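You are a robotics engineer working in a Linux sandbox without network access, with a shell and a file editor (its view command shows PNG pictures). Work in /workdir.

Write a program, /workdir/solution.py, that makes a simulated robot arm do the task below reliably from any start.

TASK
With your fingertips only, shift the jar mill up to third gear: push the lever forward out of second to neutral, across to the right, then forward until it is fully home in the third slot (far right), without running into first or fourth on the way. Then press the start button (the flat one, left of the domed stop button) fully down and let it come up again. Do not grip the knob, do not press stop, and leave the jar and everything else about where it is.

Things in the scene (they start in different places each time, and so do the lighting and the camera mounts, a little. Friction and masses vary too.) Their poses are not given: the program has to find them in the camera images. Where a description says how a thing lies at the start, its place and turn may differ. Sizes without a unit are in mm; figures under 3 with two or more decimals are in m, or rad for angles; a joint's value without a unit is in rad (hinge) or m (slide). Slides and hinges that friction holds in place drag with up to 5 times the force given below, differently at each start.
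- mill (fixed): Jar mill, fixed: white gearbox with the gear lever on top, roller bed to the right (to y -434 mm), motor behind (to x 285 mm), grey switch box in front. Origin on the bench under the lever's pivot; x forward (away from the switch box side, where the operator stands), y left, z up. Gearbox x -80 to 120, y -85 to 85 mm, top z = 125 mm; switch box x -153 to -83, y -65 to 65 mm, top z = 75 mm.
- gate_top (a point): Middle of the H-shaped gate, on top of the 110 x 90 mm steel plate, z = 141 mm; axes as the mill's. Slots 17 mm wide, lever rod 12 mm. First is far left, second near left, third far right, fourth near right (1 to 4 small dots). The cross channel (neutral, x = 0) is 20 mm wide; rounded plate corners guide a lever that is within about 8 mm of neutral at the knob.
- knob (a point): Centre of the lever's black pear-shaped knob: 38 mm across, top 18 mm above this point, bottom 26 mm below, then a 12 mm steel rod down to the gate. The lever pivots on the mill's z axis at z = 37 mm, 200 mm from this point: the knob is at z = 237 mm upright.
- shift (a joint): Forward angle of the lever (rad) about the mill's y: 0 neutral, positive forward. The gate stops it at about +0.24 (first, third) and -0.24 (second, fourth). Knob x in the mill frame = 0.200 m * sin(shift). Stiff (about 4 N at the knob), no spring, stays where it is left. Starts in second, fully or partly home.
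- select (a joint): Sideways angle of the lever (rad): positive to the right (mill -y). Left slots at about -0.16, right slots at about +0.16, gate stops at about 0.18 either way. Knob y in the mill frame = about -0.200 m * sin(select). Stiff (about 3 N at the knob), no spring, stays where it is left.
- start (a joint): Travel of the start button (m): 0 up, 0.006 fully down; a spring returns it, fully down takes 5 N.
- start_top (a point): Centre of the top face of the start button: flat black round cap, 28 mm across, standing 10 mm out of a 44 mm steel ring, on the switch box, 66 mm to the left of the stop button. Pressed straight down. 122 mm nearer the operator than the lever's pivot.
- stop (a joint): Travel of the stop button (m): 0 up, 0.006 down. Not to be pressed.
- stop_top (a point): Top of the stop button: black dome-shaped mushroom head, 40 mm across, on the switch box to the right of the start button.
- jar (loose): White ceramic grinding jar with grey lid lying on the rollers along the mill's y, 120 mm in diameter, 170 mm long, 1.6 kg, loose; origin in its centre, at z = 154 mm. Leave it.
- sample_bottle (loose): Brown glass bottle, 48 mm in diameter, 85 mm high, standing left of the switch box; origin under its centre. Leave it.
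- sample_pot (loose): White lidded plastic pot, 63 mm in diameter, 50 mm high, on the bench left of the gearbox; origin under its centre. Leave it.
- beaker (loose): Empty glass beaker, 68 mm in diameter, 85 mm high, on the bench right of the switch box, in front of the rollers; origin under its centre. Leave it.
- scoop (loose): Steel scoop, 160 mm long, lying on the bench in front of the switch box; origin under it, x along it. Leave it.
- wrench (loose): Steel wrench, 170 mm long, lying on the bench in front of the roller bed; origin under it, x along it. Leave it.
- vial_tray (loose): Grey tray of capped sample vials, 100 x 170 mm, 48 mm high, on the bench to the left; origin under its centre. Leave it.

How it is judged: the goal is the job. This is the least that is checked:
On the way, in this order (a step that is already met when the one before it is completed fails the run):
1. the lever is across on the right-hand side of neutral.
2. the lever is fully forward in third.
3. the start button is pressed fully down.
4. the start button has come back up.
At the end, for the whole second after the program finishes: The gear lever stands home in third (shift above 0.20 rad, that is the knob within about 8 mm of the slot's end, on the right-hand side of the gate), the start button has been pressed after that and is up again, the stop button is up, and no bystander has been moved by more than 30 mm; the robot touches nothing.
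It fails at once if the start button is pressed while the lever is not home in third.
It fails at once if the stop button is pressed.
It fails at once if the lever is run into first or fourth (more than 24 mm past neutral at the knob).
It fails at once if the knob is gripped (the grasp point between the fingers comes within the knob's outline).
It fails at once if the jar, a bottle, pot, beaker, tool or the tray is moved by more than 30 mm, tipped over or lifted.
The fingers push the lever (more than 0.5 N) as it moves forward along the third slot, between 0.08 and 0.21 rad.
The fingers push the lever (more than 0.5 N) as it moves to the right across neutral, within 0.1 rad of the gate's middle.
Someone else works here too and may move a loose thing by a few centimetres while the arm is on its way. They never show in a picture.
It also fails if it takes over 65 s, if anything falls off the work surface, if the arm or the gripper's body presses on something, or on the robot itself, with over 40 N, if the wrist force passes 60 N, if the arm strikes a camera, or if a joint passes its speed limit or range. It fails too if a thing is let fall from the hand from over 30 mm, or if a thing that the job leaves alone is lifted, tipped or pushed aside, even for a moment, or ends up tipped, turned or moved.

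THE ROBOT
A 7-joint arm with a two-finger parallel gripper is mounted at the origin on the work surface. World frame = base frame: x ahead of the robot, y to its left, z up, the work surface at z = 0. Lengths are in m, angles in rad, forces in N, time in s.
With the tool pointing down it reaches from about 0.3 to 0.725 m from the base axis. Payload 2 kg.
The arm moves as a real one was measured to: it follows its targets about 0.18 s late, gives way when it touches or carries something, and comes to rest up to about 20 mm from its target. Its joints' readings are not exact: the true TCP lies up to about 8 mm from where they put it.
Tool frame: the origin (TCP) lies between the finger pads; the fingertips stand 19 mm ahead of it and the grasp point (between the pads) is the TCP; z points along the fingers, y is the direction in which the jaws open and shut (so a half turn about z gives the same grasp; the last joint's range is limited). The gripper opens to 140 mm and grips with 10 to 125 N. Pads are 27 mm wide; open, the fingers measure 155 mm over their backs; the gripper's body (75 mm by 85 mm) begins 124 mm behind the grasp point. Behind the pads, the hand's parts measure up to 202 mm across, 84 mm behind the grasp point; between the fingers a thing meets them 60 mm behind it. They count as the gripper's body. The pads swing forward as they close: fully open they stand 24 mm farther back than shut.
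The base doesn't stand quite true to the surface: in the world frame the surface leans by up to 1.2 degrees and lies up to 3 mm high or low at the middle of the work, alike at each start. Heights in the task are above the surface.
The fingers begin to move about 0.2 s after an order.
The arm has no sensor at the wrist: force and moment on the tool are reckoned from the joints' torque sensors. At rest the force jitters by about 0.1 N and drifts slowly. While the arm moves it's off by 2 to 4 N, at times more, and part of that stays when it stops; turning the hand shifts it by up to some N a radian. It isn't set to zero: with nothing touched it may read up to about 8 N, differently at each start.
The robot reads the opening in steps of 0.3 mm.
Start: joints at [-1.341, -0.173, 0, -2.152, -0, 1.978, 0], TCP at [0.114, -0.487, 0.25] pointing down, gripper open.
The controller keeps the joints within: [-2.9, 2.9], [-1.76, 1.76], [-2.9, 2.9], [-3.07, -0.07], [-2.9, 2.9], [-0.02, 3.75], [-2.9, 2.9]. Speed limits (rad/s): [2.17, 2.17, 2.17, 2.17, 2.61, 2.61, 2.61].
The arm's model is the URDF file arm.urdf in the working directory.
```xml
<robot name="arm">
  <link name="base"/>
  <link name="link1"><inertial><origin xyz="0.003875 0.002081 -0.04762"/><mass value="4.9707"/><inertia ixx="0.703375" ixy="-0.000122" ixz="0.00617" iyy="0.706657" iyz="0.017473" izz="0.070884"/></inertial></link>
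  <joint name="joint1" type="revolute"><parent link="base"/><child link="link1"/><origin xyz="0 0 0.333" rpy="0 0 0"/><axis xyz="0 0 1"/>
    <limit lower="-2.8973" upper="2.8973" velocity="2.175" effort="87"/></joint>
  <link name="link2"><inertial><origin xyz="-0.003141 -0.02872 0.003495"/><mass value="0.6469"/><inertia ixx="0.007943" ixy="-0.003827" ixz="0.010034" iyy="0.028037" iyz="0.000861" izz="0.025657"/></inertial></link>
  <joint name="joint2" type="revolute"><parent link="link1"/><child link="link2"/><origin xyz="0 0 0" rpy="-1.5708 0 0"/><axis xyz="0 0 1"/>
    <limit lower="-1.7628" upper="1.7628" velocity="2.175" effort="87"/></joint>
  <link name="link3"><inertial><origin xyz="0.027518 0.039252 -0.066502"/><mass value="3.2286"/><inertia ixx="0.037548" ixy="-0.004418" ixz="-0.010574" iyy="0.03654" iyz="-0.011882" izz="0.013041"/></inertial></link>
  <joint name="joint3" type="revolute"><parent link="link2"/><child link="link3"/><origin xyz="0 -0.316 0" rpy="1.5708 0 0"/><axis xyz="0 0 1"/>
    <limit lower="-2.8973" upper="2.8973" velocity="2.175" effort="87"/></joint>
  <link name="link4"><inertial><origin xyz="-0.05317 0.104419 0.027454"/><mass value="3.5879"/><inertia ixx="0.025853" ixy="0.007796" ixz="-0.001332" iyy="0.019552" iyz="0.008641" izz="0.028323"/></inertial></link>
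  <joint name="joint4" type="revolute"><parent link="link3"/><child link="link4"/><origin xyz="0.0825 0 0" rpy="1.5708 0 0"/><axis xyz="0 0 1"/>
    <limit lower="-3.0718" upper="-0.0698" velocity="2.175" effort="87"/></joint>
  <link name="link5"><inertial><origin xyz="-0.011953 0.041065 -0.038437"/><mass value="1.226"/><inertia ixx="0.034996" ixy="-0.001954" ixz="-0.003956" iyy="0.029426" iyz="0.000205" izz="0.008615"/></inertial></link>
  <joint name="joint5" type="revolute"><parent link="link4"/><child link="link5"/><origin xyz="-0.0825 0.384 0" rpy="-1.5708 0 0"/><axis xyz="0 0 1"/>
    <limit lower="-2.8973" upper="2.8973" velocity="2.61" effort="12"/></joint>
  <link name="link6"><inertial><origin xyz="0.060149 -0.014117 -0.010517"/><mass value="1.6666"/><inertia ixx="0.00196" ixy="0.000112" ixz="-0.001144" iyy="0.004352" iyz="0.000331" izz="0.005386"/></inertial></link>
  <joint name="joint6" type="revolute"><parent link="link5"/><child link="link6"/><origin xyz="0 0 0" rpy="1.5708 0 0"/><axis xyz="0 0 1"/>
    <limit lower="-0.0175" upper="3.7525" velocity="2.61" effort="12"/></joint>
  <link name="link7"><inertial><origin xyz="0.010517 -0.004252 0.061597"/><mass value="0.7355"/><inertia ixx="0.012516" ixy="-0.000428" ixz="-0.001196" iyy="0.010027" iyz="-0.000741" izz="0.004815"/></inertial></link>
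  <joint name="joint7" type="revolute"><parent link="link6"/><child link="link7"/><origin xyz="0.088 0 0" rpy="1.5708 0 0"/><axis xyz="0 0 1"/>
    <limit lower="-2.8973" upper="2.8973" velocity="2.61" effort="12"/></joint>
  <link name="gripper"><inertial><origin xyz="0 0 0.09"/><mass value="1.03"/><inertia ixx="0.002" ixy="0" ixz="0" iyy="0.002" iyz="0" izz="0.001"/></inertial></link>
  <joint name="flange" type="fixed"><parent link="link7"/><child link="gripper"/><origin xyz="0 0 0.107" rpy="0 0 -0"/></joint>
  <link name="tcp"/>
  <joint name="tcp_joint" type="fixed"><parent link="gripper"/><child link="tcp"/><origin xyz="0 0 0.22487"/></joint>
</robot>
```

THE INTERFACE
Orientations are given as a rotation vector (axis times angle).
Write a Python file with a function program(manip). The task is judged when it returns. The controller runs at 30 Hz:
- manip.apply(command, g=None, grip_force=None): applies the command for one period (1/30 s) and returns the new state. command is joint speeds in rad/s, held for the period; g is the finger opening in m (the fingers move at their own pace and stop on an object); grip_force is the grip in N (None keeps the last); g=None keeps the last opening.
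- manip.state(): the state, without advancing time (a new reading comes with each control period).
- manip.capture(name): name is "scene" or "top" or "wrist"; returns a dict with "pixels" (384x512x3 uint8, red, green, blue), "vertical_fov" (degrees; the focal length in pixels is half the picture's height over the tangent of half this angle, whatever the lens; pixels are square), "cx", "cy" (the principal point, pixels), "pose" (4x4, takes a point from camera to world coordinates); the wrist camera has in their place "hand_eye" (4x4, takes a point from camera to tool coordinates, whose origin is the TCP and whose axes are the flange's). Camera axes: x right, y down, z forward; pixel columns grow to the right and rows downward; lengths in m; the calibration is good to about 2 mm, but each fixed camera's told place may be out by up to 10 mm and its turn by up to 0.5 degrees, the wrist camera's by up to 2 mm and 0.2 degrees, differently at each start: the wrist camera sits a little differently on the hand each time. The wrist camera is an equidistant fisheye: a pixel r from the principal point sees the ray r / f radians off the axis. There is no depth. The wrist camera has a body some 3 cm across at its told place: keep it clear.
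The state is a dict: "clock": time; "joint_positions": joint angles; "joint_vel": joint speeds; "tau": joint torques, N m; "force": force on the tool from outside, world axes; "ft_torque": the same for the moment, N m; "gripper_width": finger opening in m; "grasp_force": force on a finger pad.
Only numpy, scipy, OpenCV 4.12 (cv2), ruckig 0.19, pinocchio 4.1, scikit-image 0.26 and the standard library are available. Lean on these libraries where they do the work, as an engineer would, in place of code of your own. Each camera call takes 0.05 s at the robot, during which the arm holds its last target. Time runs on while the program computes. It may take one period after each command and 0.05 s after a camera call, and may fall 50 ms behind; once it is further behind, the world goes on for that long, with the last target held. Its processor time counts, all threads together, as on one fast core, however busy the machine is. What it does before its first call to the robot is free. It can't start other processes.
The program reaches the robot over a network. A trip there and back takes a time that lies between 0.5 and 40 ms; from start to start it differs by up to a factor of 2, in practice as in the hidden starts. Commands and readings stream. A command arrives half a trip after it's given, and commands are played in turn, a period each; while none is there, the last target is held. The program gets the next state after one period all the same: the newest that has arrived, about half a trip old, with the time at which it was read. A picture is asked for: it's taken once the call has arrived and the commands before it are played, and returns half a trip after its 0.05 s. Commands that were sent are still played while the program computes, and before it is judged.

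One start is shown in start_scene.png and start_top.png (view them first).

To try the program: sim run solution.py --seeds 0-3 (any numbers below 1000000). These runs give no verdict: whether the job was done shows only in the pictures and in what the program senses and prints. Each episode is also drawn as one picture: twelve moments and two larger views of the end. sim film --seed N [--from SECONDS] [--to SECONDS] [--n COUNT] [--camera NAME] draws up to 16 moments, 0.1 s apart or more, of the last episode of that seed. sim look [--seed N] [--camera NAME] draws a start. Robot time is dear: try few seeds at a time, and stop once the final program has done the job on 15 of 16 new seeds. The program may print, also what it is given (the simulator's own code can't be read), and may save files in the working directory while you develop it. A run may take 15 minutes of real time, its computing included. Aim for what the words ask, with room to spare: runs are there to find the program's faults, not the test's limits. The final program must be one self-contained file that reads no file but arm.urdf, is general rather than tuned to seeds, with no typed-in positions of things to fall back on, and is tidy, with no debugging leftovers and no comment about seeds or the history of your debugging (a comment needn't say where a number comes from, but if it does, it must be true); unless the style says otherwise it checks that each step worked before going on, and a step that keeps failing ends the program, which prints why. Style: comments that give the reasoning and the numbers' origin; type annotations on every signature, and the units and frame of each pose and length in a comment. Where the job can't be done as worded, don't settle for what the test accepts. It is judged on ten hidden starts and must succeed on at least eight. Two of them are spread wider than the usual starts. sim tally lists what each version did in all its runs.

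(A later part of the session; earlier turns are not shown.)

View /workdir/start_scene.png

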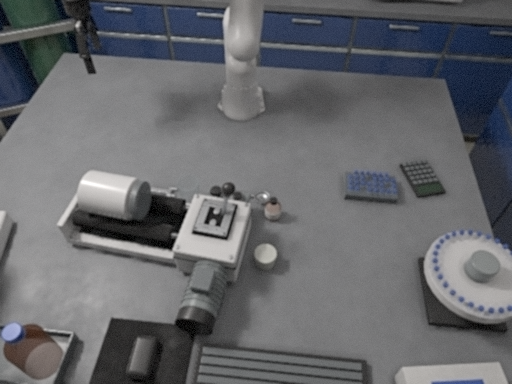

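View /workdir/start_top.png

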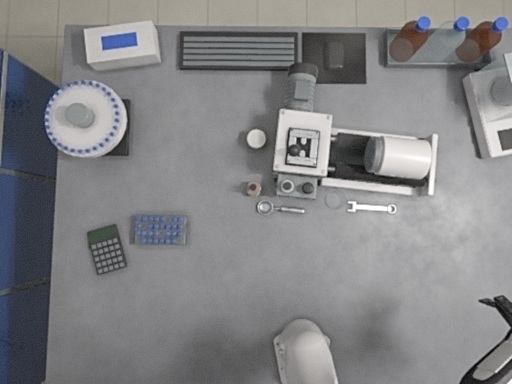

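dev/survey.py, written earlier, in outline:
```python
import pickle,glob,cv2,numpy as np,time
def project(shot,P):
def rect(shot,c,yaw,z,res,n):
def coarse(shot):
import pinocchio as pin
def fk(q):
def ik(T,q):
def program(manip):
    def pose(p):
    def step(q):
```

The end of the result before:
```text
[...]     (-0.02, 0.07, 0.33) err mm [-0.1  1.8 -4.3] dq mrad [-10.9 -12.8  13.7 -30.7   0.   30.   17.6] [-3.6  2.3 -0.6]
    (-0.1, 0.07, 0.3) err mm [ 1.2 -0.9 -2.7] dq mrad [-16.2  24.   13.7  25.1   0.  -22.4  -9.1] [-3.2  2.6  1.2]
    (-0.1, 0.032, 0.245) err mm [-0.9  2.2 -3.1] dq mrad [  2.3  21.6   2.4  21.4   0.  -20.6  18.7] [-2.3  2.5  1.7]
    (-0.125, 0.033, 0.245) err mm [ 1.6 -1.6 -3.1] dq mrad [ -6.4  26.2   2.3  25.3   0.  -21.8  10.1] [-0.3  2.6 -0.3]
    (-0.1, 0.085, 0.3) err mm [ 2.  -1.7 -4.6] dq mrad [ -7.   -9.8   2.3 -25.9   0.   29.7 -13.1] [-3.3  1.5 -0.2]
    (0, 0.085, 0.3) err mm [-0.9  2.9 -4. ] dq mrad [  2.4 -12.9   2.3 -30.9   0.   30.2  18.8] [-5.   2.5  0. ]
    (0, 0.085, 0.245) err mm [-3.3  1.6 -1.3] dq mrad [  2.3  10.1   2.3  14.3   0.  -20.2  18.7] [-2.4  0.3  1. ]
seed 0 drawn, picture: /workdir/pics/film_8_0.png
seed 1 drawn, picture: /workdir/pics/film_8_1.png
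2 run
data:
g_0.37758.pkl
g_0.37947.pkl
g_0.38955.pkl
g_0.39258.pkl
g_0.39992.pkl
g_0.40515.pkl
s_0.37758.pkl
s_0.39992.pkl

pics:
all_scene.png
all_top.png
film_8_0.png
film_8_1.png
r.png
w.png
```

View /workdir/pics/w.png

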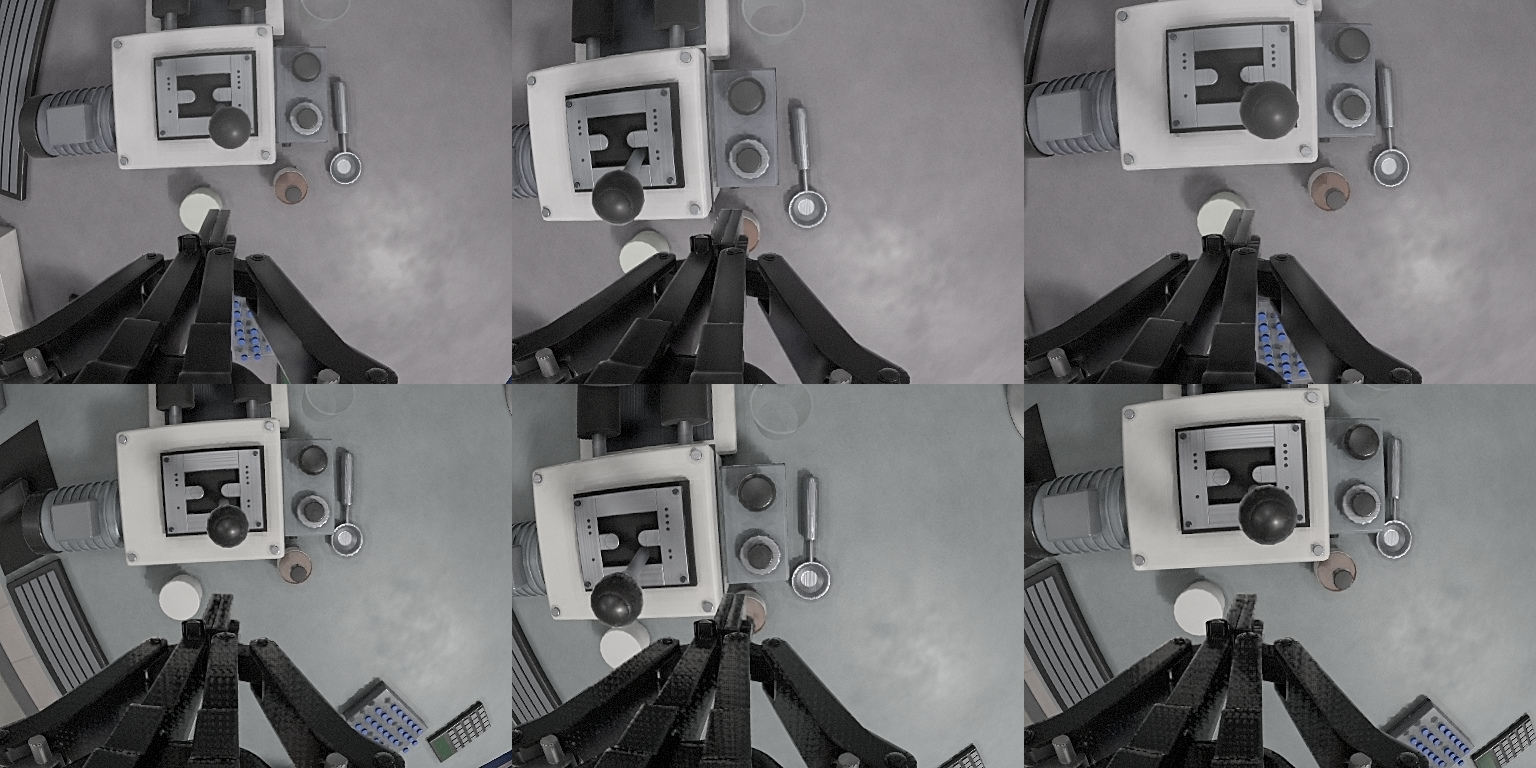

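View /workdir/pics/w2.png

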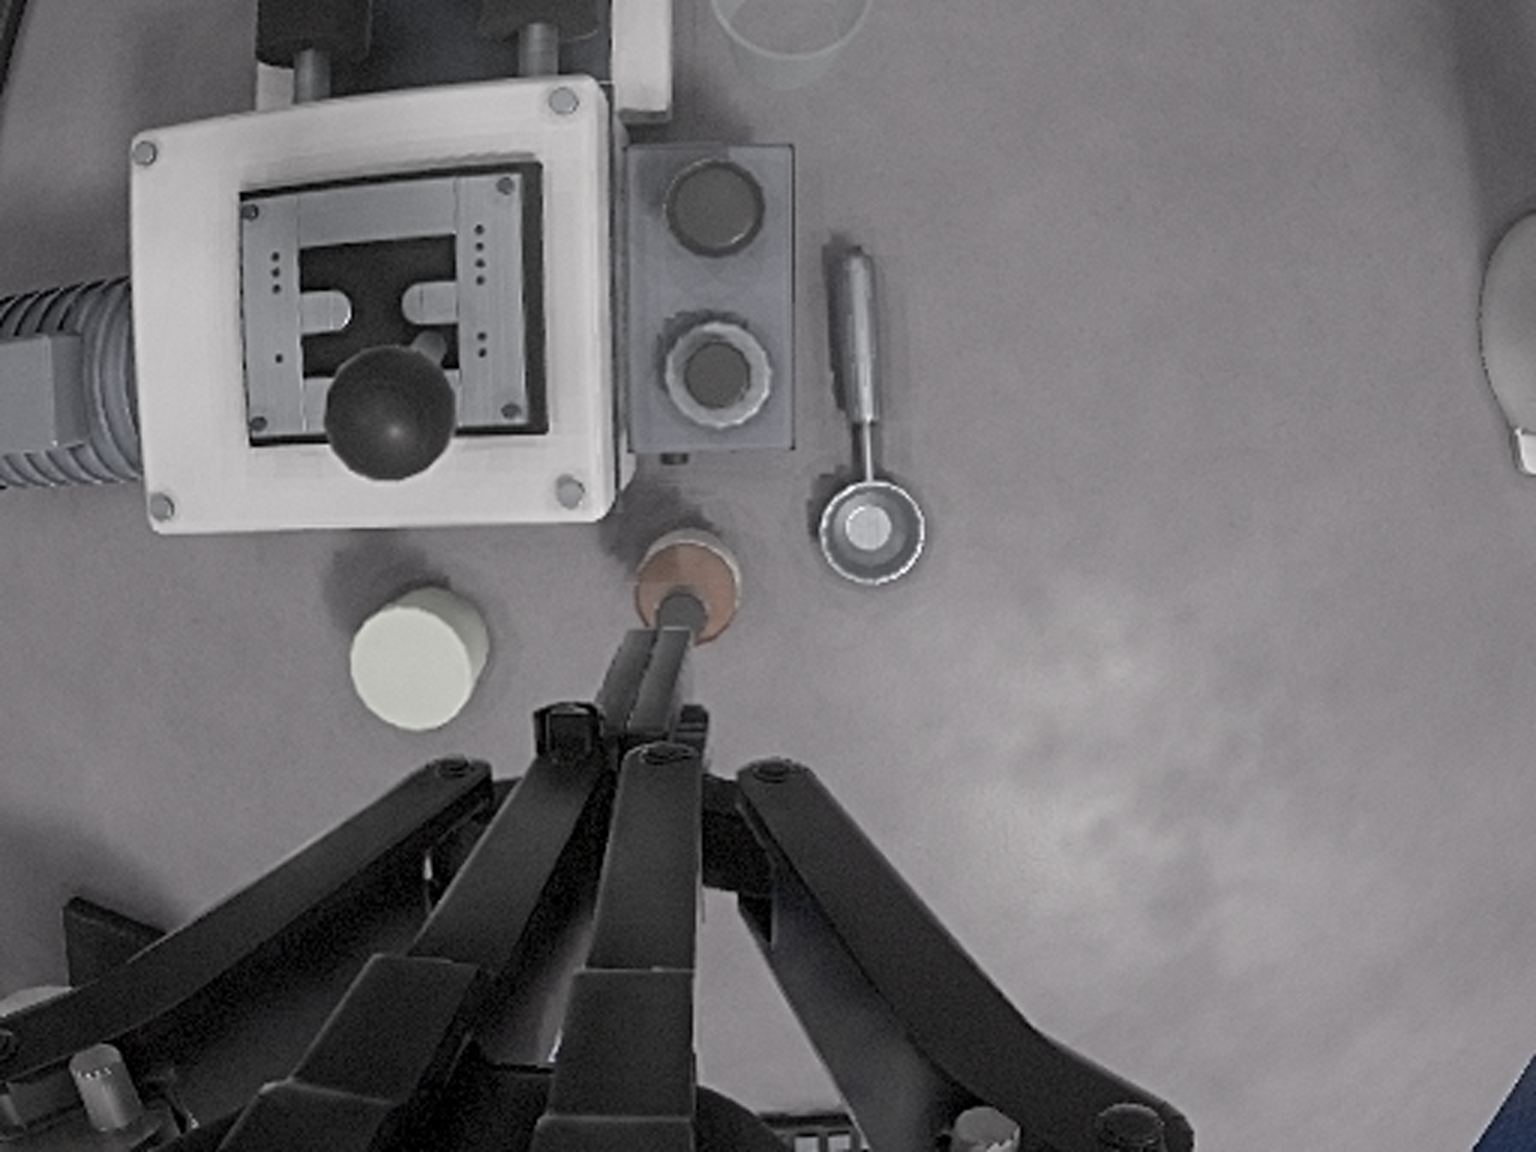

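```bash
cd /workdir; cat > dev/fit.py <<'E'
import sys; sys.path.insert(0,'dev')
from survey import *
from scipy.optimize import least_squares
from scipy.ndimage import map_coordinates
np.set_printoptions(precision=2,suppress=True,linewidth=160)
D=[pickle.load(open(f,'rb')) for f in sorted(glob.glob('data/s_*.pkl'))]
def fish(sh,p):
    f=192/np.tan(np.radians(sh['vertical_fov'])/2); r=np.hypot(p[...,0],p[...,1])+1e-12
    k=f*np.arctan2(r,p[...,2])/r
    return np.stack([k*p[...,0]+sh['cx'],k*p[...,1]+sh['cy']],-1)
def tf(T,p): return p@T[:3,:3].T+T[:3,3]
def rectedges(x0,x1,y0,y1,z,sign,n=14,eye=None,zlow=None,ts=None):
    P=[];N=[]
    for k,(a,b,nn) in enumerate([((x0,y0),(x0,y1),(-1,0)),((x1,y0),(x1,y1),(1,0)),((x0,y0),(x1,y0),(0,-1)),((x0,y1),(x1,y1),(0,1))]):
        zz=z
        if eye is not None and (eye[:2]-a)@np.array(nn)>0: zz=zlow
        for t in (ts if ts is not None and k<2 else np.linspace(.1,.9,n)):
            P.append([*(np.array(a)*(1-t)+np.array(b)*t),zz]); N.append([nn[0]*sign,nn[1]*sign,0])
    return np.array(P),np.array(N,float)
G0=np.array([.059,.049,.137,.0315,.025,0,.125])
def model(g,eye):
    parts=[rectedges(-.08,.12,-.085,.085,g[6],-1),rectedges(-g[0],g[0],-g[1],g[1],g[2],1,eye=eye,zlow=.125),rectedges(-g[3],g[3],-g[4],g[4],.141,1,8,ts=[.08,.16,.24,.76,.84,.92])]
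    return np.vstack([p[0] for p in parts]),np.vstack([p[1] for p in parts])
def search(sh,gray,T,P,N,R):
    uv=fish(sh,tf(T,P)); n=fish(sh,tf(T,P+N*1e-3))-uv; n/=np.linalg.norm(n,axis=1)[:,None]
    s=np.arange(-R,R+.01,.25); pts=uv[:,None]+n[:,None]*s[None,:,None]
    I=lambda p:map_coordinates(gray,[p[...,1],p[...,0]],order=1,mode='nearest')
    gr=I(pts+n[:,None])-I(pts-n[:,None]); k=gr.argmax(1)
    ok=(gr.max(1)>12)&(k>0)&(k<len(s)-1)&(uv>3).all(1)
    return uv+n*s[k][:,None],n,ok
def dT(x): return pin.SE3(pin.exp3(x[3:]),x[:3]).homogeneous
C=np.eye(4);C[2,3]=.13;Ci=np.linalg.inv(C)
obs=[]
for d in D:
    for s in d['shots']:
        sh=s['wrist']; gray=cv2.GaussianBlur(cv2.cvtColor(sh['pixels'],cv2.COLOR_RGB2GRAY).astype(np.float32),(0,0),.8)
        cam=fk(s['q'])@sh['hand_eye']; obs.append(dict(sh=sh,gray=gray,cam=cam,T=np.linalg.inv(cam)@d['W']))
g=G0.copy()
for R in (14,8,4,3,2):
    for o in obs:
        o['eye']=np.linalg.inv(o['T'])[:3,3]; P,N=model(g,o['eye']); o['m']=search(o['sh'],o['gray'],o['T'],P,N,R)
    def res(o,x,P):
        uv,n,ok=o['m']; return ((fish(o['sh'],tf(o['T']@C@dT(x)@Ci,P))-uv)*n).sum(1)[ok]
    if R>4:
        for o in obs:
            P=model(g,o['eye'])[0]
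            x=least_squares(lambda x:np.r_[res(o,x,P),x[3:5]*200],np.zeros(6),loss='soft_l1',x_scale=.01).x; o['T']=o['T']@C@dT(x)@Ci
    else:
        cache={}
        def allres(x):
            k=x[:7].tobytes()
            if k not in cache: cache[k]=[model(x[:7],o['eye'])[0] for o in obs]
            return np.concatenate([res(o,x[7+6*i:13+6*i],cache[k][i]) for i,o in enumerate(obs)]+[(x[:7]-G0)*100])
        r=least_squares(allres,np.r_[g,np.zeros(6*len(obs))],loss='cauchy',f_scale=.5,x_scale=.01,max_nfev=30); g=r.x[:7]
        for i,o in enumerate(obs): o['T']=o['T']@C@dT(r.x[7+6*i:13+6*i])@Ci
        print(g*1e3,np.median(np.abs(r.fun)))
for o in obs:
    W=o['cam']@o['T']; print(tf(W,np.array([0,0,.141]))*1e3,np.degrees(pin.rpy.matrixToRpy(W[:3,:3])),o['m'][2].mean())
def rectw(o,z,c=(0,0),res=.0004,n=500):
    u=(np.arange(n)-n/2)*res; X,Y=np.meshgrid(c[0]-u,c[1]-u,indexing='ij')
    im=cv2.remap(o['sh']['pixels'],fish(o['sh'],tf(o['T'],np.stack([X,Y,X*0+z],-1))).astype(np.float32),None,cv2.INTER_CUBIC)
    im[::25,::25]=(255,0,0); im[n//2,::3]=(255,255,0); im[::3,n//2]=(255,255,0); return im
cv2.imwrite('pics/r.png',np.vstack([np.hstack([rectw(obs[i],.141) for i in (0,2,9)]),np.hstack([rectw(obs[i],.092,(-.122,.033),.0002) for i in (0,2,13)])])[...,::-1])
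pickle.dump(obs,open('data/obs.pkl','wb'))
# circles: button cap and knob, by joint fit
a=np.linspace(0,2*np.pi,40,endpoint=False); N=np.stack([np.cos(a),np.sin(a),0*a],1)
x=np.array([-.122,.033,.092,.014])
for R in (4,2,2):
    ms=[search(o['sh'],o['gray'],o['T'],x[:3]+N*x[3],N,R) for o in obs]
    x=least_squares(lambda x:np.concatenate([((fish(o['sh'],tf(o['T'],x[:3]+N*x[3]))-m[0])*m[1]).sum(1)[m[2]] for o,m in zip(obs,ms)]),x,loss='cauchy',f_scale=.5).x; print('button',x*1e3)
def ring(o,x):
    v=x[:3]-o['eye']; v/=np.linalg.norm(v); e=np.cross(v,[1,0,0]); e/=np.linalg.norm(e); n=np.outer(np.cos(a),e)+np.outer(np.sin(a),np.cross(v,e)); return x[:3]+n*x[3],n
for ob in (obs[:7],obs[7:]):
    x=np.array([-.04,.032,.231,.019])
    for R in (12,8,4,2):
        ms=[search(o['sh'],o['gray'],o['T'],*ring(o,x),R) for o in ob]
        r=least_squares(lambda x:np.concatenate([((fish(o['sh'],tf(o['T'],ring(o,x)[0]))-m[0])*m[1]).sum(1)[m[2]] for o,m in zip(ob,ms)]),x,loss='cauchy',f_scale=.5);x=r.x
    print('knob',x*1e3,np.linalg.norm(x[:3]-[0,0,.037]),np.median(np.abs(r.fun)))
sh=obs[0]['sh']; print(fish(sh,tf(np.linalg.inv(sh['hand_eye']),np.array([[-.0135,y,.019] for y in (-.0075,0,.0075)]))))
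cv2.imwrite('pics/tip.png',np.hstack([cv2.resize(obs[i]['sh']['pixels'][195:265,175:245,::-1],None,fx=6,fy=6,interpolation=cv2.INTER_NEAREST) for i in (0,4,7,11)]))
d=D[0]
for qc,s in d['log'][360:620:6]: print(round(s['clock'],2),(s['joint_positions']-qc)*1e3,tf(np.linalg.inv(d['W']),fk(qc)[:3,3])*1e3,tf(np.linalg.inv(d['W']),fk(s['joint_positions'])[:3,3])*1e3,s['force'])
E
python3 dev/fit.py
```

View /workdir/pics/r.png

View /workdir/pics/tip.png

```text
[ 58.06  48.41 133.11  29.76  23.6   -0.   107.98] 0.26565893776772553
[ 57.88  48.25 133.25  29.65  23.48   0.   107.43] 0.26842197211196495
[ 57.84  48.24 133.3   29.63  23.52   0.   107.34] 0.24928504908320243
[581.06 199.58 181.68] [-1.83 -8.44 16.04] 0.2571428571428571
[601.45 203.24 150.39] [-2.63 -3.3  15.52] 0.4642857142857143
[600.09 202.56 148.26] [-0.74 -4.1  16.07] 0.4785714285714286
[598.52 201.99 153.06] [ 3.48 -2.3  16.62] 0.42142857142857143
[594.81 207.17 124.07] [ -0.36 -17.5   16.11] 0.2785714285714286
[576.27 201.29 187.93] [ 10.97 -10.85  18.54] 0.22857142857142856
[578.06 199.66 174.08] [ 10.07 -12.4   19.02] 0.21428571428571427
[627.99   7.61 153.23] [ -0.49  -2.07 -16.15] 0.9214285714285714
[626.09  10.17 153.95] [ -0.84  -3.34 -16.08] 0.9
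[624.08   9.98 153.43] [  0.25  -3.61 -15.87] 0.8714285714285714
[623.02  10.49 154.61] [  0.9   -3.6  -15.71] 0.8642857142857143
[626.18  10.67 154.31] [ -1.07  -3.31 -16.21] 0.9071428571428571
[628.48   8.1  153.13] [ -1.05  -1.55 -16.19] 0.9142857142857143
[627.95   8.87 152.7 ] [ -1.23  -1.63 -16.07] 0.9142857142857143
button [-119.96   31.28   92.75   13.35]
button [-119.86   31.24   92.48   13.5 ]
button [-119.88   31.21   92.43   13.52]
knob [-38.4   28.8  233.99  17.01] 0.20275017523868336 0.63686910841524
knob [-29.87  31.73 209.23  20.55] 0.1776539991978068 0.8972435725736172
[[232.9  206.75]
 [221.84 206.71]
 [210.85 206.66]]
12.56 [-34.96 -20.41   2.34 -81.32   0.01  60.53 -35.74] [-109.45   61.27  275.48] [-116.79   42.83  252.65] [-3.04  0.92 -0.43]
12.76 [-32.23 -38.67   2.35 -95.03   0.01  70.3  -37.25] [-103.26   75.9   290.7 ] [-110.26   58.42  271.7 ] [-5.48  1.67 -0.36]
12.96 [-19.52 -34.06   2.34 -69.71   0.01  53.29 -25.8 ] [-100.39   83.85  298.83] [-104.48   73.54  288.16] [-2.6   1.84 -1.47]
13.16 [ -8.29 -19.02   2.34 -37.1    0.    34.97 -14.76] [-100.   85.  300.] [-100.27   81.66  295.45] [-3.86  0.47 -0.98]
13.36 [ -6.95 -11.28   2.34 -26.91   0.01  30.37 -13.09] [-100.   85.  300.] [-98.61  82.78 295.81] [-3.65  0.87 -0.42]
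13.56 [ -6.96  -9.77   2.34 -26.26   0.02  30.1  -13.07] [-100.   85.  300.] [-98.53  82.8  295.29] [-3.37  1.17  0.13]
13.76 [ -6.95  -9.77   2.35 -26.     0.    29.82 -13.08] [-100.   85.  300.] [-98.53  82.8  295.39] [-3.52  1.42 -0.03]
13.96 [ -6.95  -9.77   2.34 -25.91   0.01  29.76 -13.08] [-100.   85.  300.] [-98.52  82.8  295.43] [-3.46  1.41 -0.31]
14.28 [ -6.96  -9.77   2.35 -25.92   0.01  29.75 -13.07] [-100.   85.  300.] [-98.52  82.8  295.43] [-3.4   1.54 -0.24]
14.47 [ -6.89 -10.34   2.35 -26.64   0.01  29.9  -13.01] [-99.81  85.01 300.03] [-98.52  82.8  295.42] [-3.48  1.49 -0.35]
14.68 [ -6.56 -13.1    2.35 -29.9    0.01  30.57 -12.68] [-98.87  85.05 300.17] [-98.44  82.82 295.54] [-3.43  1.65 -0.42]
14.88 [ -5.83 -17.73   2.34 -35.33   0.01  31.72 -11.95] [-96.76  85.15 300.47] [-97.76  82.97 295.83] [-3.62  1.94 -0.49]
15.07 [ -4.61 -23.06   2.35 -41.92   0.01  33.29 -10.72] [-93.22  85.3  300.94] [-95.96  83.4  296.19] [-4.02  1.41 -0.49]
15.28 [ -2.86 -28.63   2.35 -48.99   0.01  35.05  -8.97] [-88.21  85.49 301.55] [-92.8   84.13 296.68] [-4.76  1.35 -1.34]
15.47 [ -0.6  -34.1    2.35 -55.96   0.    36.82  -6.72] [-81.77  85.71 302.23] [-88.24  85.2  297.32] [-4.22  0.67 -0.75]
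15.68 [  2.09 -39.03   2.35 -62.32   0.01  38.46  -4.03] [-74.12  85.92 302.89] [-82.31  86.58 298.02] [-4.96  0.71 -1.4 ]
15.88 [  4.45 -43.05   2.35 -67.66   0.01  39.85  -0.98] [-65.52  86.1  303.42] [-75.12  87.85 298.68] [-6.47  1.35 -1.7 ]
16.07 [  4.84 -45.93   2.35 -71.62   0.01  40.9    2.31] [-56.32  86.21 303.75] [-66.72  88.1  299.21] [-6.6   0.75 -0.55]
16.27 [  4.87 -47.47   2.34 -73.95   0.02  41.54   5.71] [-46.91  86.24 303.83] [-57.65  88.18 299.53] [-5.97  2.08 -0.6 ]
16.48 [  5.03 -47.6    2.35 -74.55   0.01  41.74   9.09] [-37.66  86.19 303.64] [-48.34  88.34 299.57] [-5.8   1.1  -0.89]
16.68 [  5.05 -46.35   2.34 -73.39   0.01  41.49  12.3 ] [-28.95  86.06 303.22] [-39.15  88.41 299.35] [-6.48  1.91  0.43]
16.88 [  4.92 -43.76   2.34 -70.5    0.01  40.8   15.26] [-21.1   85.86 302.63] [-30.43  88.41 298.89] [-5.46  1.96 -0.49]
17.07 [  4.67 -40.03   2.35 -66.07  -0.    39.71  17.81] [-14.36  85.65 301.96] [-22.5   88.36 298.27] [-5.34  1.5  -0.08]
17.27 [  4.33 -35.37   2.35 -60.38   0.    38.29  19.84] [ -8.91  85.43 301.3 ] [-15.63  88.29 297.58] [-5.53  2.55  0.55]
17.48 [  3.87 -30.14   2.35 -53.83   0.01  36.63  20.17] [ -4.84  85.25 300.74] [ -9.99  88.16 296.93] [-4.54  2.44 -0.19]
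17.68 [  3.31 -24.76   2.35 -46.99   0.01  34.87  19.75] [ -2.12  85.11 300.33] [ -5.69  88.01 296.38] [-4.87  2.54 -0.77]
17.88 [  2.85 -19.75   2.34 -40.5   -0.    33.17  19.32] [ -0.62  85.03 300.1 ] [ -2.74  87.94 296.02] [-4.56  3.37 -0.17]
18.07 [  2.52 -15.73   2.35 -35.16   0.01  31.74  18.98] [ -0.06  85.   300.01] [ -1.02  87.94 295.85] [-5.27  3.41 -0.17]
18.27 [  2.38 -13.39   2.34 -31.94   0.01  30.78  18.82] [ -0.  85. 300.] [ -0.3   87.98 295.84] [-4.86  2.61 -0.04]
18.48 [  2.38 -12.89   2.34 -31.04   0.    30.37  18.8 ] [ -0.  85. 300.] [ -0.16  88.   295.91] [-5.13  2.43  0.06]
18.68 [  2.37 -12.88   2.34 -30.89   0.02  30.25  18.79] [ -0.  85. 300.] [ -0.15  88.   295.97] [-5.06  2.44 -0.09]
18.88 [  2.38 -12.89   2.35 -30.89   0.02  30.24  18.8 ] [ -0.  85. 300.] [ -0.16  88.01 295.98] [-5.1   2.39 -0.05]
19.07 [  2.39 -12.88   2.35 -30.89   0.01  30.24  18.79] [ -0.  85. 300.] [ -0.16  88.01 295.97] [-4.99  2.33  0.  ]
19.39 [  2.38 -12.89   2.35 -30.86   0.    30.21  18.79] [  0.    85.   299.99] [ -0.16  88.01 295.98] [-4.97  2.35 -0.07]
19.59 [  2.39 -13.23   2.34 -23.95   0.01  22.87  18.8 ] [  0.18  85.04 297.04] [ -0.16  88.01 295.92] [-5.07  2.23  0.06]
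19.79 [  2.38 -11.81   2.35   1.75   0.01  -4.42  18.8 ] [  0.68  85.14 286.08] [ -0.27  87.99 294.02] [-4.82  1.7   0.65]
19.99 [  2.37  -3.3    2.34  37.58   0.01 -45.1   18.79] [  0.9   85.18 269.6 ] [ -1.54  87.72 285.79] [-3.39  1.54  1.07]
20.19 [  2.32   4.42   2.35  47.75   0.01 -55.54  18.77] [  0.51  85.1  254.35] [ -1.7   87.67 269.59] [-3.36  2.18  1.11]
20.39 [  2.3    9.27   2.34  34.01   0.01 -39.94  18.75] [  0.08  85.02 246.18] [ -1.94  87.61 253.1 ] [-2.54  3.1  -1.03]
20.59 [  2.3   10.14   2.35  17.1    0.01 -23.71  18.73] [ -0.  85. 245.] [ -2.91  87.42 244.7 ] [-1.9   1.21  0.4 ]
20.79 [  2.3   10.14   2.34  14.32   0.01 -20.56  18.73] [ -0.  85. 245.] [ -2.9   87.42 243.65] [-2.38  0.49  1.33]
20.99 [  2.3   10.15   2.35  14.31   0.01 -20.23  18.73] [ -0.  85. 245.] [ -2.79  87.44 243.67] [-2.35  0.33  0.86]
21.19 [  2.3   10.14   2.35  14.32   0.01 -20.2   18.73] [ -0.  85. 245.] [ -2.78  87.45 243.68] [-2.33  0.29  1.01]
21.39 [  2.3   10.14   2.35  14.32   0.   -20.19  18.73] [ -0.  85. 245.] [ -2.77  87.45 243.68] [-2.42  0.27  0.97]
```

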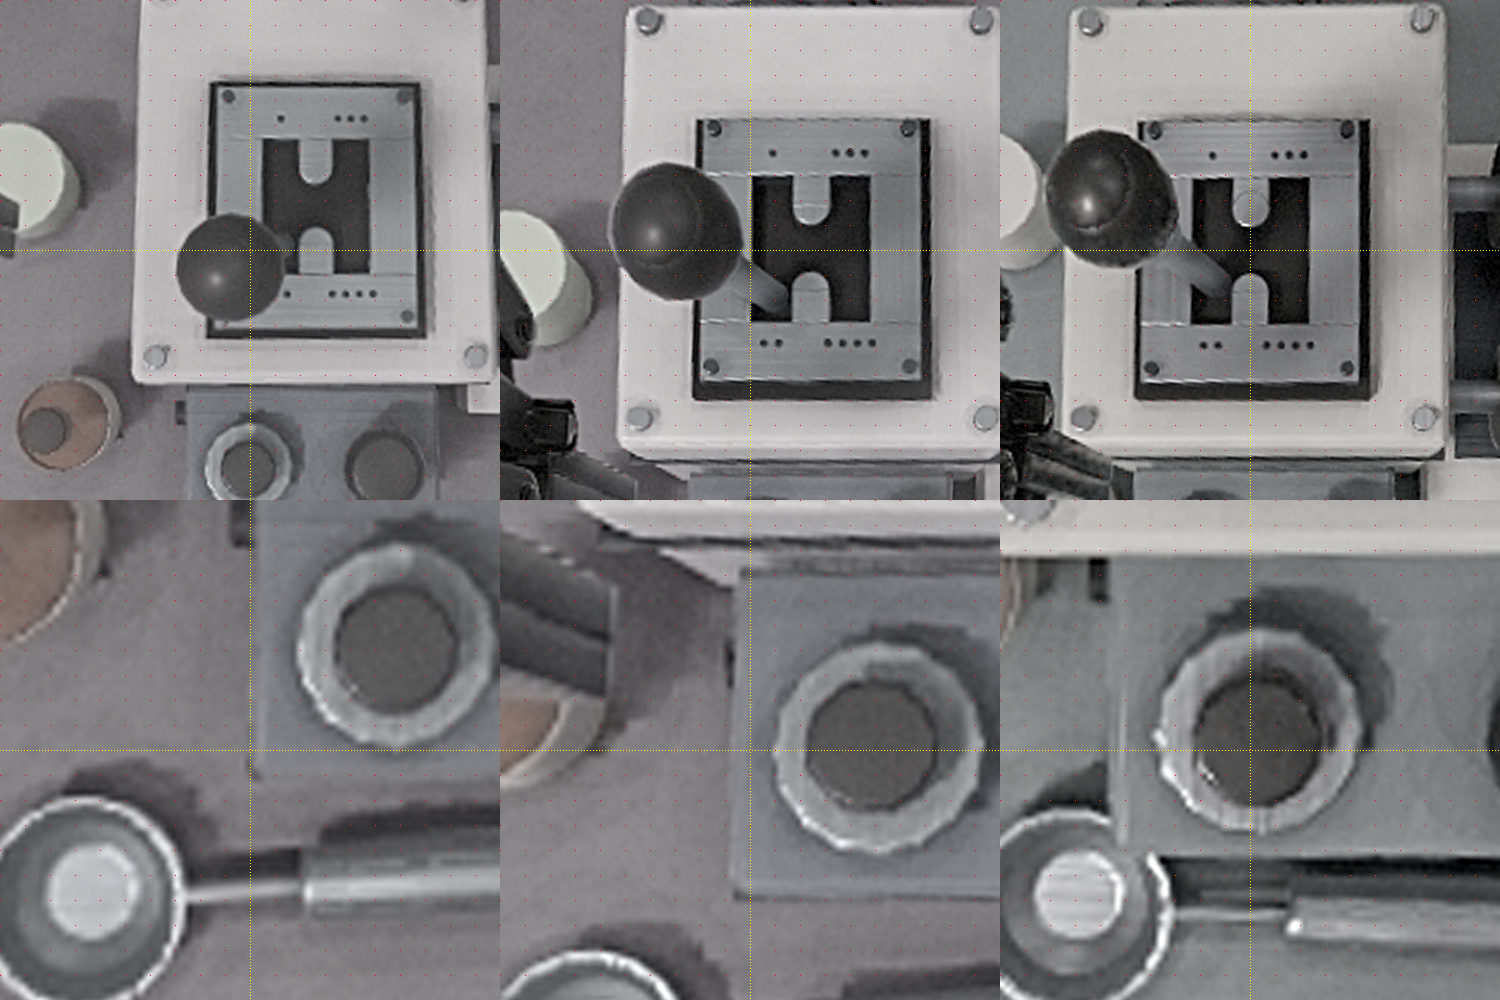

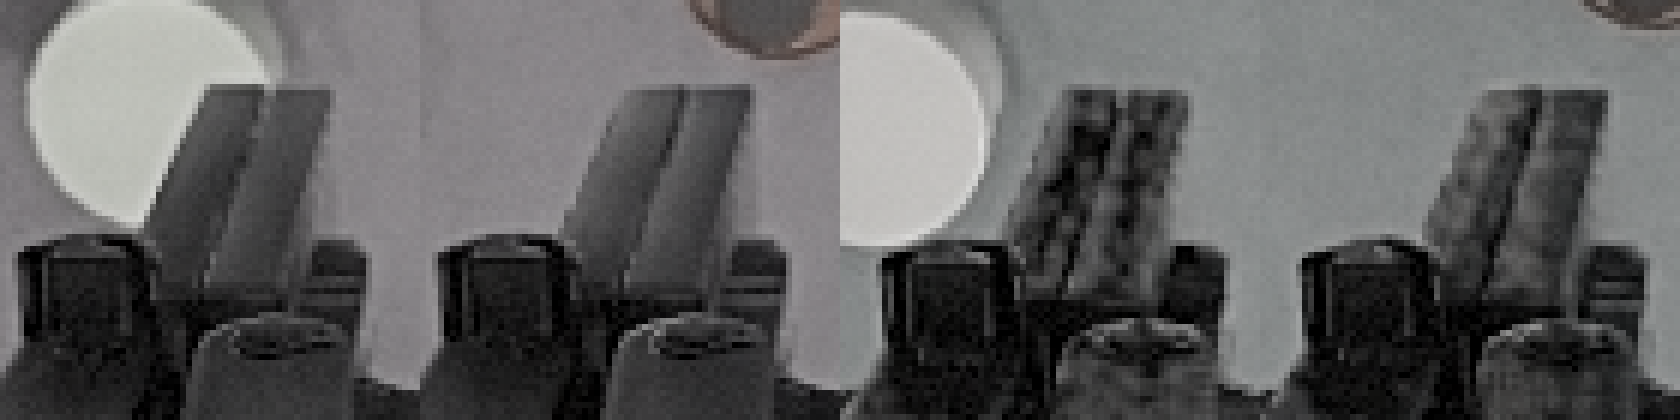

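```bash
cd /workdir; python3 - <<'E'
s=open('dev/fit.py').read()
s=s.replace("G0=np.array([.059,.049,.137,.0315,.025,0,.125])","G0=np.array([.059,.049,.137,.0315,.025,.085,.123,-.08,.12,.125])")
s=s.replace("rectedges(-.08,.12,-.085,.085,g[6],-1)","rectedges(g[7],g[8],-g[5],g[5],g[6],-1)").replace("zlow=.125","zlow=g[9]")
a=s.index("g=G0.copy()"); b=s.index("for o in obs:\n    W=o['cam']")
s=s[:a]+'''g=G0.copy()
for o in obs:
    P,N=model(g,np.linalg.inv(o['T'])[:3,3]); best=None
    off=np.array([(x,y,0) for x in np.arange(-.04,.04,.002) for y in np.arange(-.04,.04,.002)])
    I=lambda p:map_coordinates(o['gray'],[p[...,1],p[...,0]],order=1,mode='nearest')
    sc=np.clip(I(fish(o['sh'],tf(o['T'],P+N*.003+off[:,None])))-I(fish(o['sh'],tf(o['T'],P-N*.003+off[:,None]))),-50,50).sum(1)
    o['T']=o['T']@dT(np.r_[off[sc.argmax()],0,0,0]); print(off[sc.argmax()]*1e3,end='')
Ws=[obs[0]['cam']@obs[0]['T'],obs[7]['cam']@obs[7]['T']]
ng=len(g); x=np.r_[g,np.zeros(12+6*14)]
def Ts(x): return [dT(x[ng+12+6*i:ng+18+6*i])@np.linalg.inv(o['cam'])@Ws[i//7]@C@dT(x[ng+6*(i//7):][:6])@Ci for i,o in enumerate(obs)]
for R in (6,4,3,2):
    for o in obs:
        o['eye']=np.linalg.inv(o['T'])[:3,3]; P,N=model(g,o['eye']); o['m']=search(o['sh'],o['gray'],o['T'],P,N,R)
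    cache={}
    def allres(x):
        k=x[:ng].tobytes()
        if k not in cache: cache[k]=[model(x[:ng],o['eye'])[0] for o in obs]
        return np.concatenate([((fish(o['sh'],tf(T,P))-o['m'][0])*o['m'][1]).sum(1)[o['m'][2]] for o,T,P in zip(obs,Ts(x),cache[k])]+[(x[:ng]-G0)*50]+[x[ng+12:]*np.tile([300]*3+[150]*3,14)]*25)
    r=least_squares(allres,x,loss='soft_l1',f_scale=.5,x_scale=.01,max_nfev=20); x=r.x; g=x[:ng]
    for o,T in zip(obs,Ts(x)): o['T']=T
    print(g*1e3,np.median(np.abs(r.fun)))
'''+s[b:]
s=s[:s.index("sh=obs[0]['sh']; print")]
open('dev/fit.py','w').write(s)
E
python3 dev/fit.py
```

View /workdir/pics/r.png

```text
[ 18. -24.   0.][ 16. -24.   0.][ 14. -22.   0.][ 16. -22.   0.][ 16. -22.   0.][ 18. -24.   0.][ 18. -24.   0.][  8. -10.   0.][ 8. -8.  0.][ 6. -8.  0.][ 6. -8.  0.][ 8. -8.  0.][  8. -10.   0.][  6. -10.   0.][ 59.75  49.79 133.45  30.63  24.31  85.67 114.06 -82.03 120.1  126.17] 0.15246386527385394
[ 59.8   49.81 133.14  30.59  24.3   86.01 112.76 -82.31 120.44 127.33] 0.16093646920429447
[ 59.8   49.81 133.04  30.59  24.28  85.99 112.71 -82.32 120.4  127.51] 0.17016106725131144
[ 59.83  49.83 132.94  30.59  24.29  85.99 112.8  -82.34 120.33 127.54] 0.1688722794796075
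[612.54 179.1  140.94] [-0.74 -2.41 16.02] 0.9285714285714286
[611.59 180.44 141.96] [-0.66 -2.41 16.05] 0.9142857142857143
[610.04 180.6  142.04] [-0.63 -2.35 16.06] 0.9071428571428571
[609.72 180.87 142.21] [-0.61 -2.34 16.07] 0.8785714285714286
[611.68 180.74 142.21] [-0.65 -2.42 16.05] 0.9214285714285714
[612.43 179.1  140.92] [-0.74 -2.4  16.04] 0.9285714285714286
[611.83 179.56 140.95] [-0.71 -2.38 16.04] 0.8357142857142857
[629.11   7.31 142.67] [ -0.61  -3.   -16.09] 0.9214285714285714
[629.37   9.01 143.77] [ -0.52  -3.   -16.06] 0.9071428571428571
[628.     9.85 144.2 ] [ -0.49  -2.95 -16.05] 0.8714285714285714
[627.68  10.42 144.63] [ -0.47  -2.95 -16.03] 0.8714285714285714
[629.48   9.06 143.99] [ -0.52  -3.01 -16.06] 0.9214285714285714
[628.81   7.32 142.55] [ -0.61  -2.98 -16.07] 0.9214285714285714
[628.3    7.92 142.76] [ -0.59  -2.94 -16.06] 0.9142857142857143
button [-122.99   31.63   97.03   13.83]
button [-122.99   31.67   97.19   13.86]
button [-123.01   31.68   97.13   13.88]
knob [-32.1   32.63 232.76  18.24] 0.20104222325022256 0.295350382275112
knob [-37.58  25.89 247.28  13.98] 0.21517564559751762 0.6167271294666984
```

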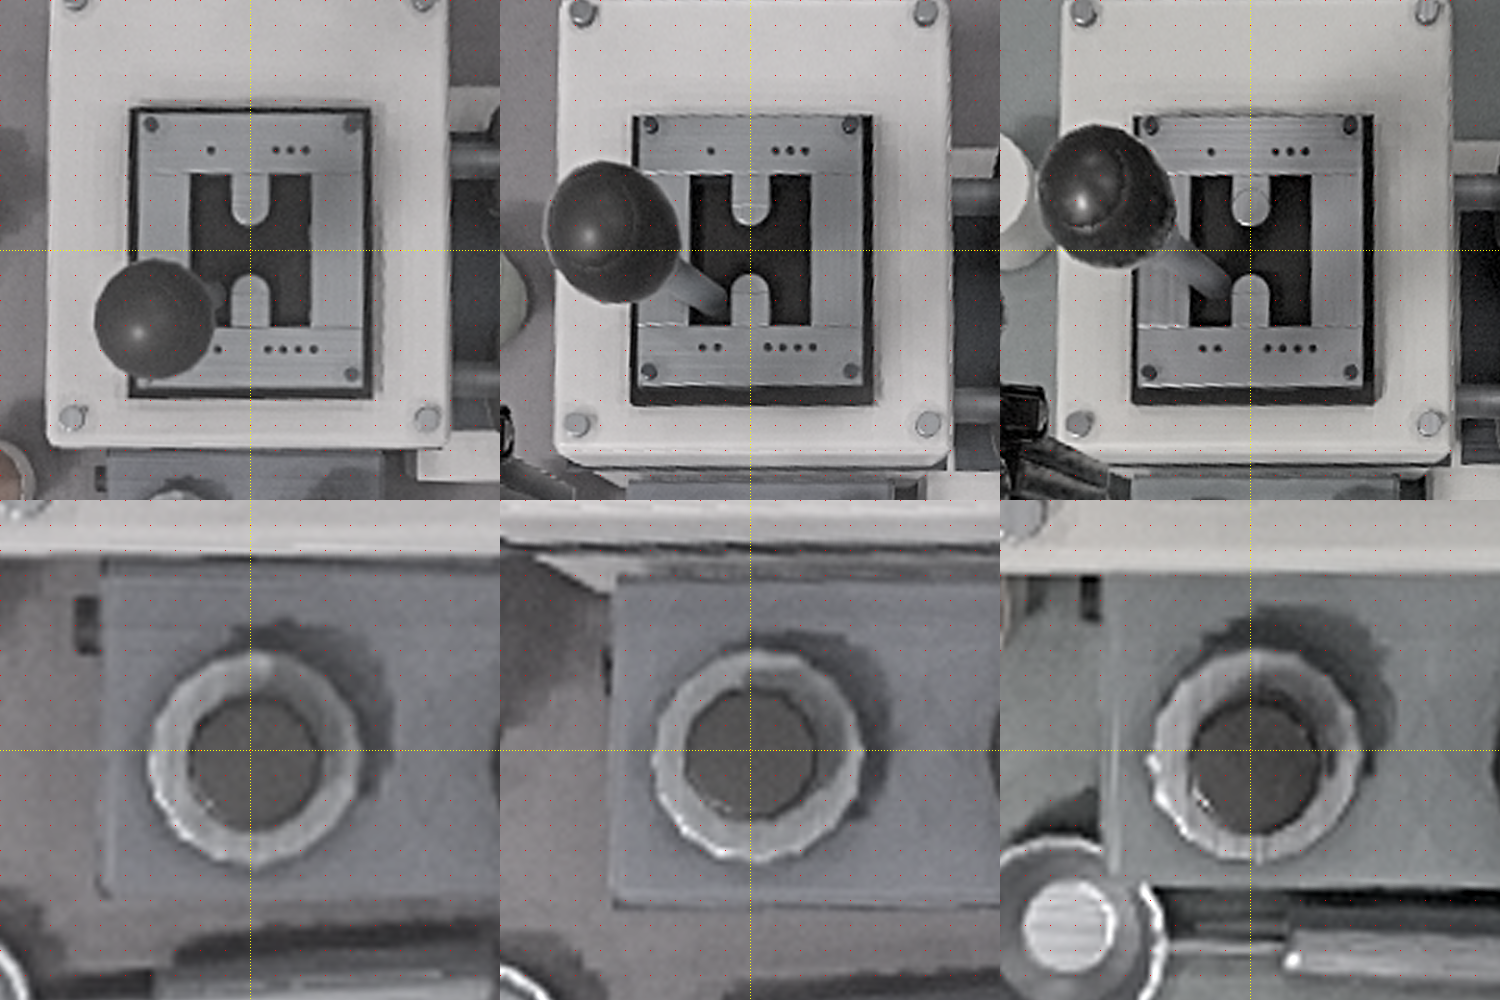

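```bash
cd /workdir; python3 - <<'E'
s=open('dev/fit.py').read()
s=s.replace("-.08,.12,.125])","-.08,.12,.125,.115])").replace("g[5],g[6],-1)","g[5],g[6],-1,eye=eye,zlow=g[10])")
s=s.replace("(x[:ng]-G0)*50]","(x[:ng]-G0)*50]+[(x[9:10]-.125)*3000]*30").replace("[300]*3+[150]*3,14)]*25","[300]*3+[100]*3,14)]*2")
open('dev/fit.py','w').write(s)
E
python3 dev/fit.py
```

```text
[ 18. -24.   0.][ 16. -22.   0.][ 16. -22.   0.][ 14. -22.   0.][ 18. -22.   0.][ 18. -24.   0.][ 18. -24.   0.][  8. -10.   0.][ 8. -8.  0.][ 6. -8.  0.][ 6. -8.  0.][ 8. -8.  0.][  8. -10.   0.][  6. -10.   0.][ 59.52  49.46 136.1   30.91  24.35  84.22 121.73 -79.51 118.83 125.    92.08] 0.2083407798959438
[ 59.54  49.45 136.34  30.95  24.36  84.21 122.02 -79.48 118.87 125.    92.5 ] 0.21705511116133408
[ 59.52  49.44 136.28  30.94  24.36  84.13 122.14 -79.46 118.71 125.    92.51] 0.23662532173226103
[ 59.55  49.47 136.25  30.95  24.37  84.14 122.21 -79.5  118.67 125.    92.14] 0.24039098990750493
[612.6  179.16 140.75] [-0.5  -0.19 15.93] 0.9214285714285714
[612.02 180.67 140.99] [-0.36 -0.23 16.06] 0.9214285714285714
[610.8  180.66 140.58] [-0.47 -0.27 16.08] 0.9071428571428571
[610.67 180.99 140.8 ] [-0.49 -0.2  16.06] 0.8714285714285714
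[612.25 181.03 141.16] [-0.31 -0.23 16.01] 0.9142857142857143
[612.61 179.39 140.65] [-0.44 -0.23 15.99] 0.9285714285714286
[612.04 179.79 140.55] [-0.45 -0.2  16.05] 0.8357142857142857
[629.36   7.28 142.22] [ -0.63  -0.82 -16.16] 0.9285714285714286
[629.67   8.95 143.08] [ -0.59  -0.79 -16.03] 0.9142857142857143
[628.37   9.6  143.14] [ -0.65  -0.72 -15.94] 0.8571428571428571
[628.44  10.04 143.13] [ -0.59  -0.83 -15.9 ] 0.8714285714285714
[629.83   9.14 143.47] [ -0.52  -0.75 -16.1 ] 0.9142857142857143
[629.26   7.37 141.96] [ -0.64  -0.78 -16.13] 0.9214285714285714
[628.78   7.9  141.73] [ -0.62  -0.75 -16.04] 0.9142857142857143
button [-121.62   31.64   93.36   13.83]
button [-121.67   31.63   93.31   13.84]
button [-121.67   31.63   93.35   13.85]
knob [-35.91  33.   232.    18.23] 0.2010066053230062 0.3034784884215562
knob [-31.68  27.45 247.04  18.19] 0.21418233056299613 0.622587064916485
```

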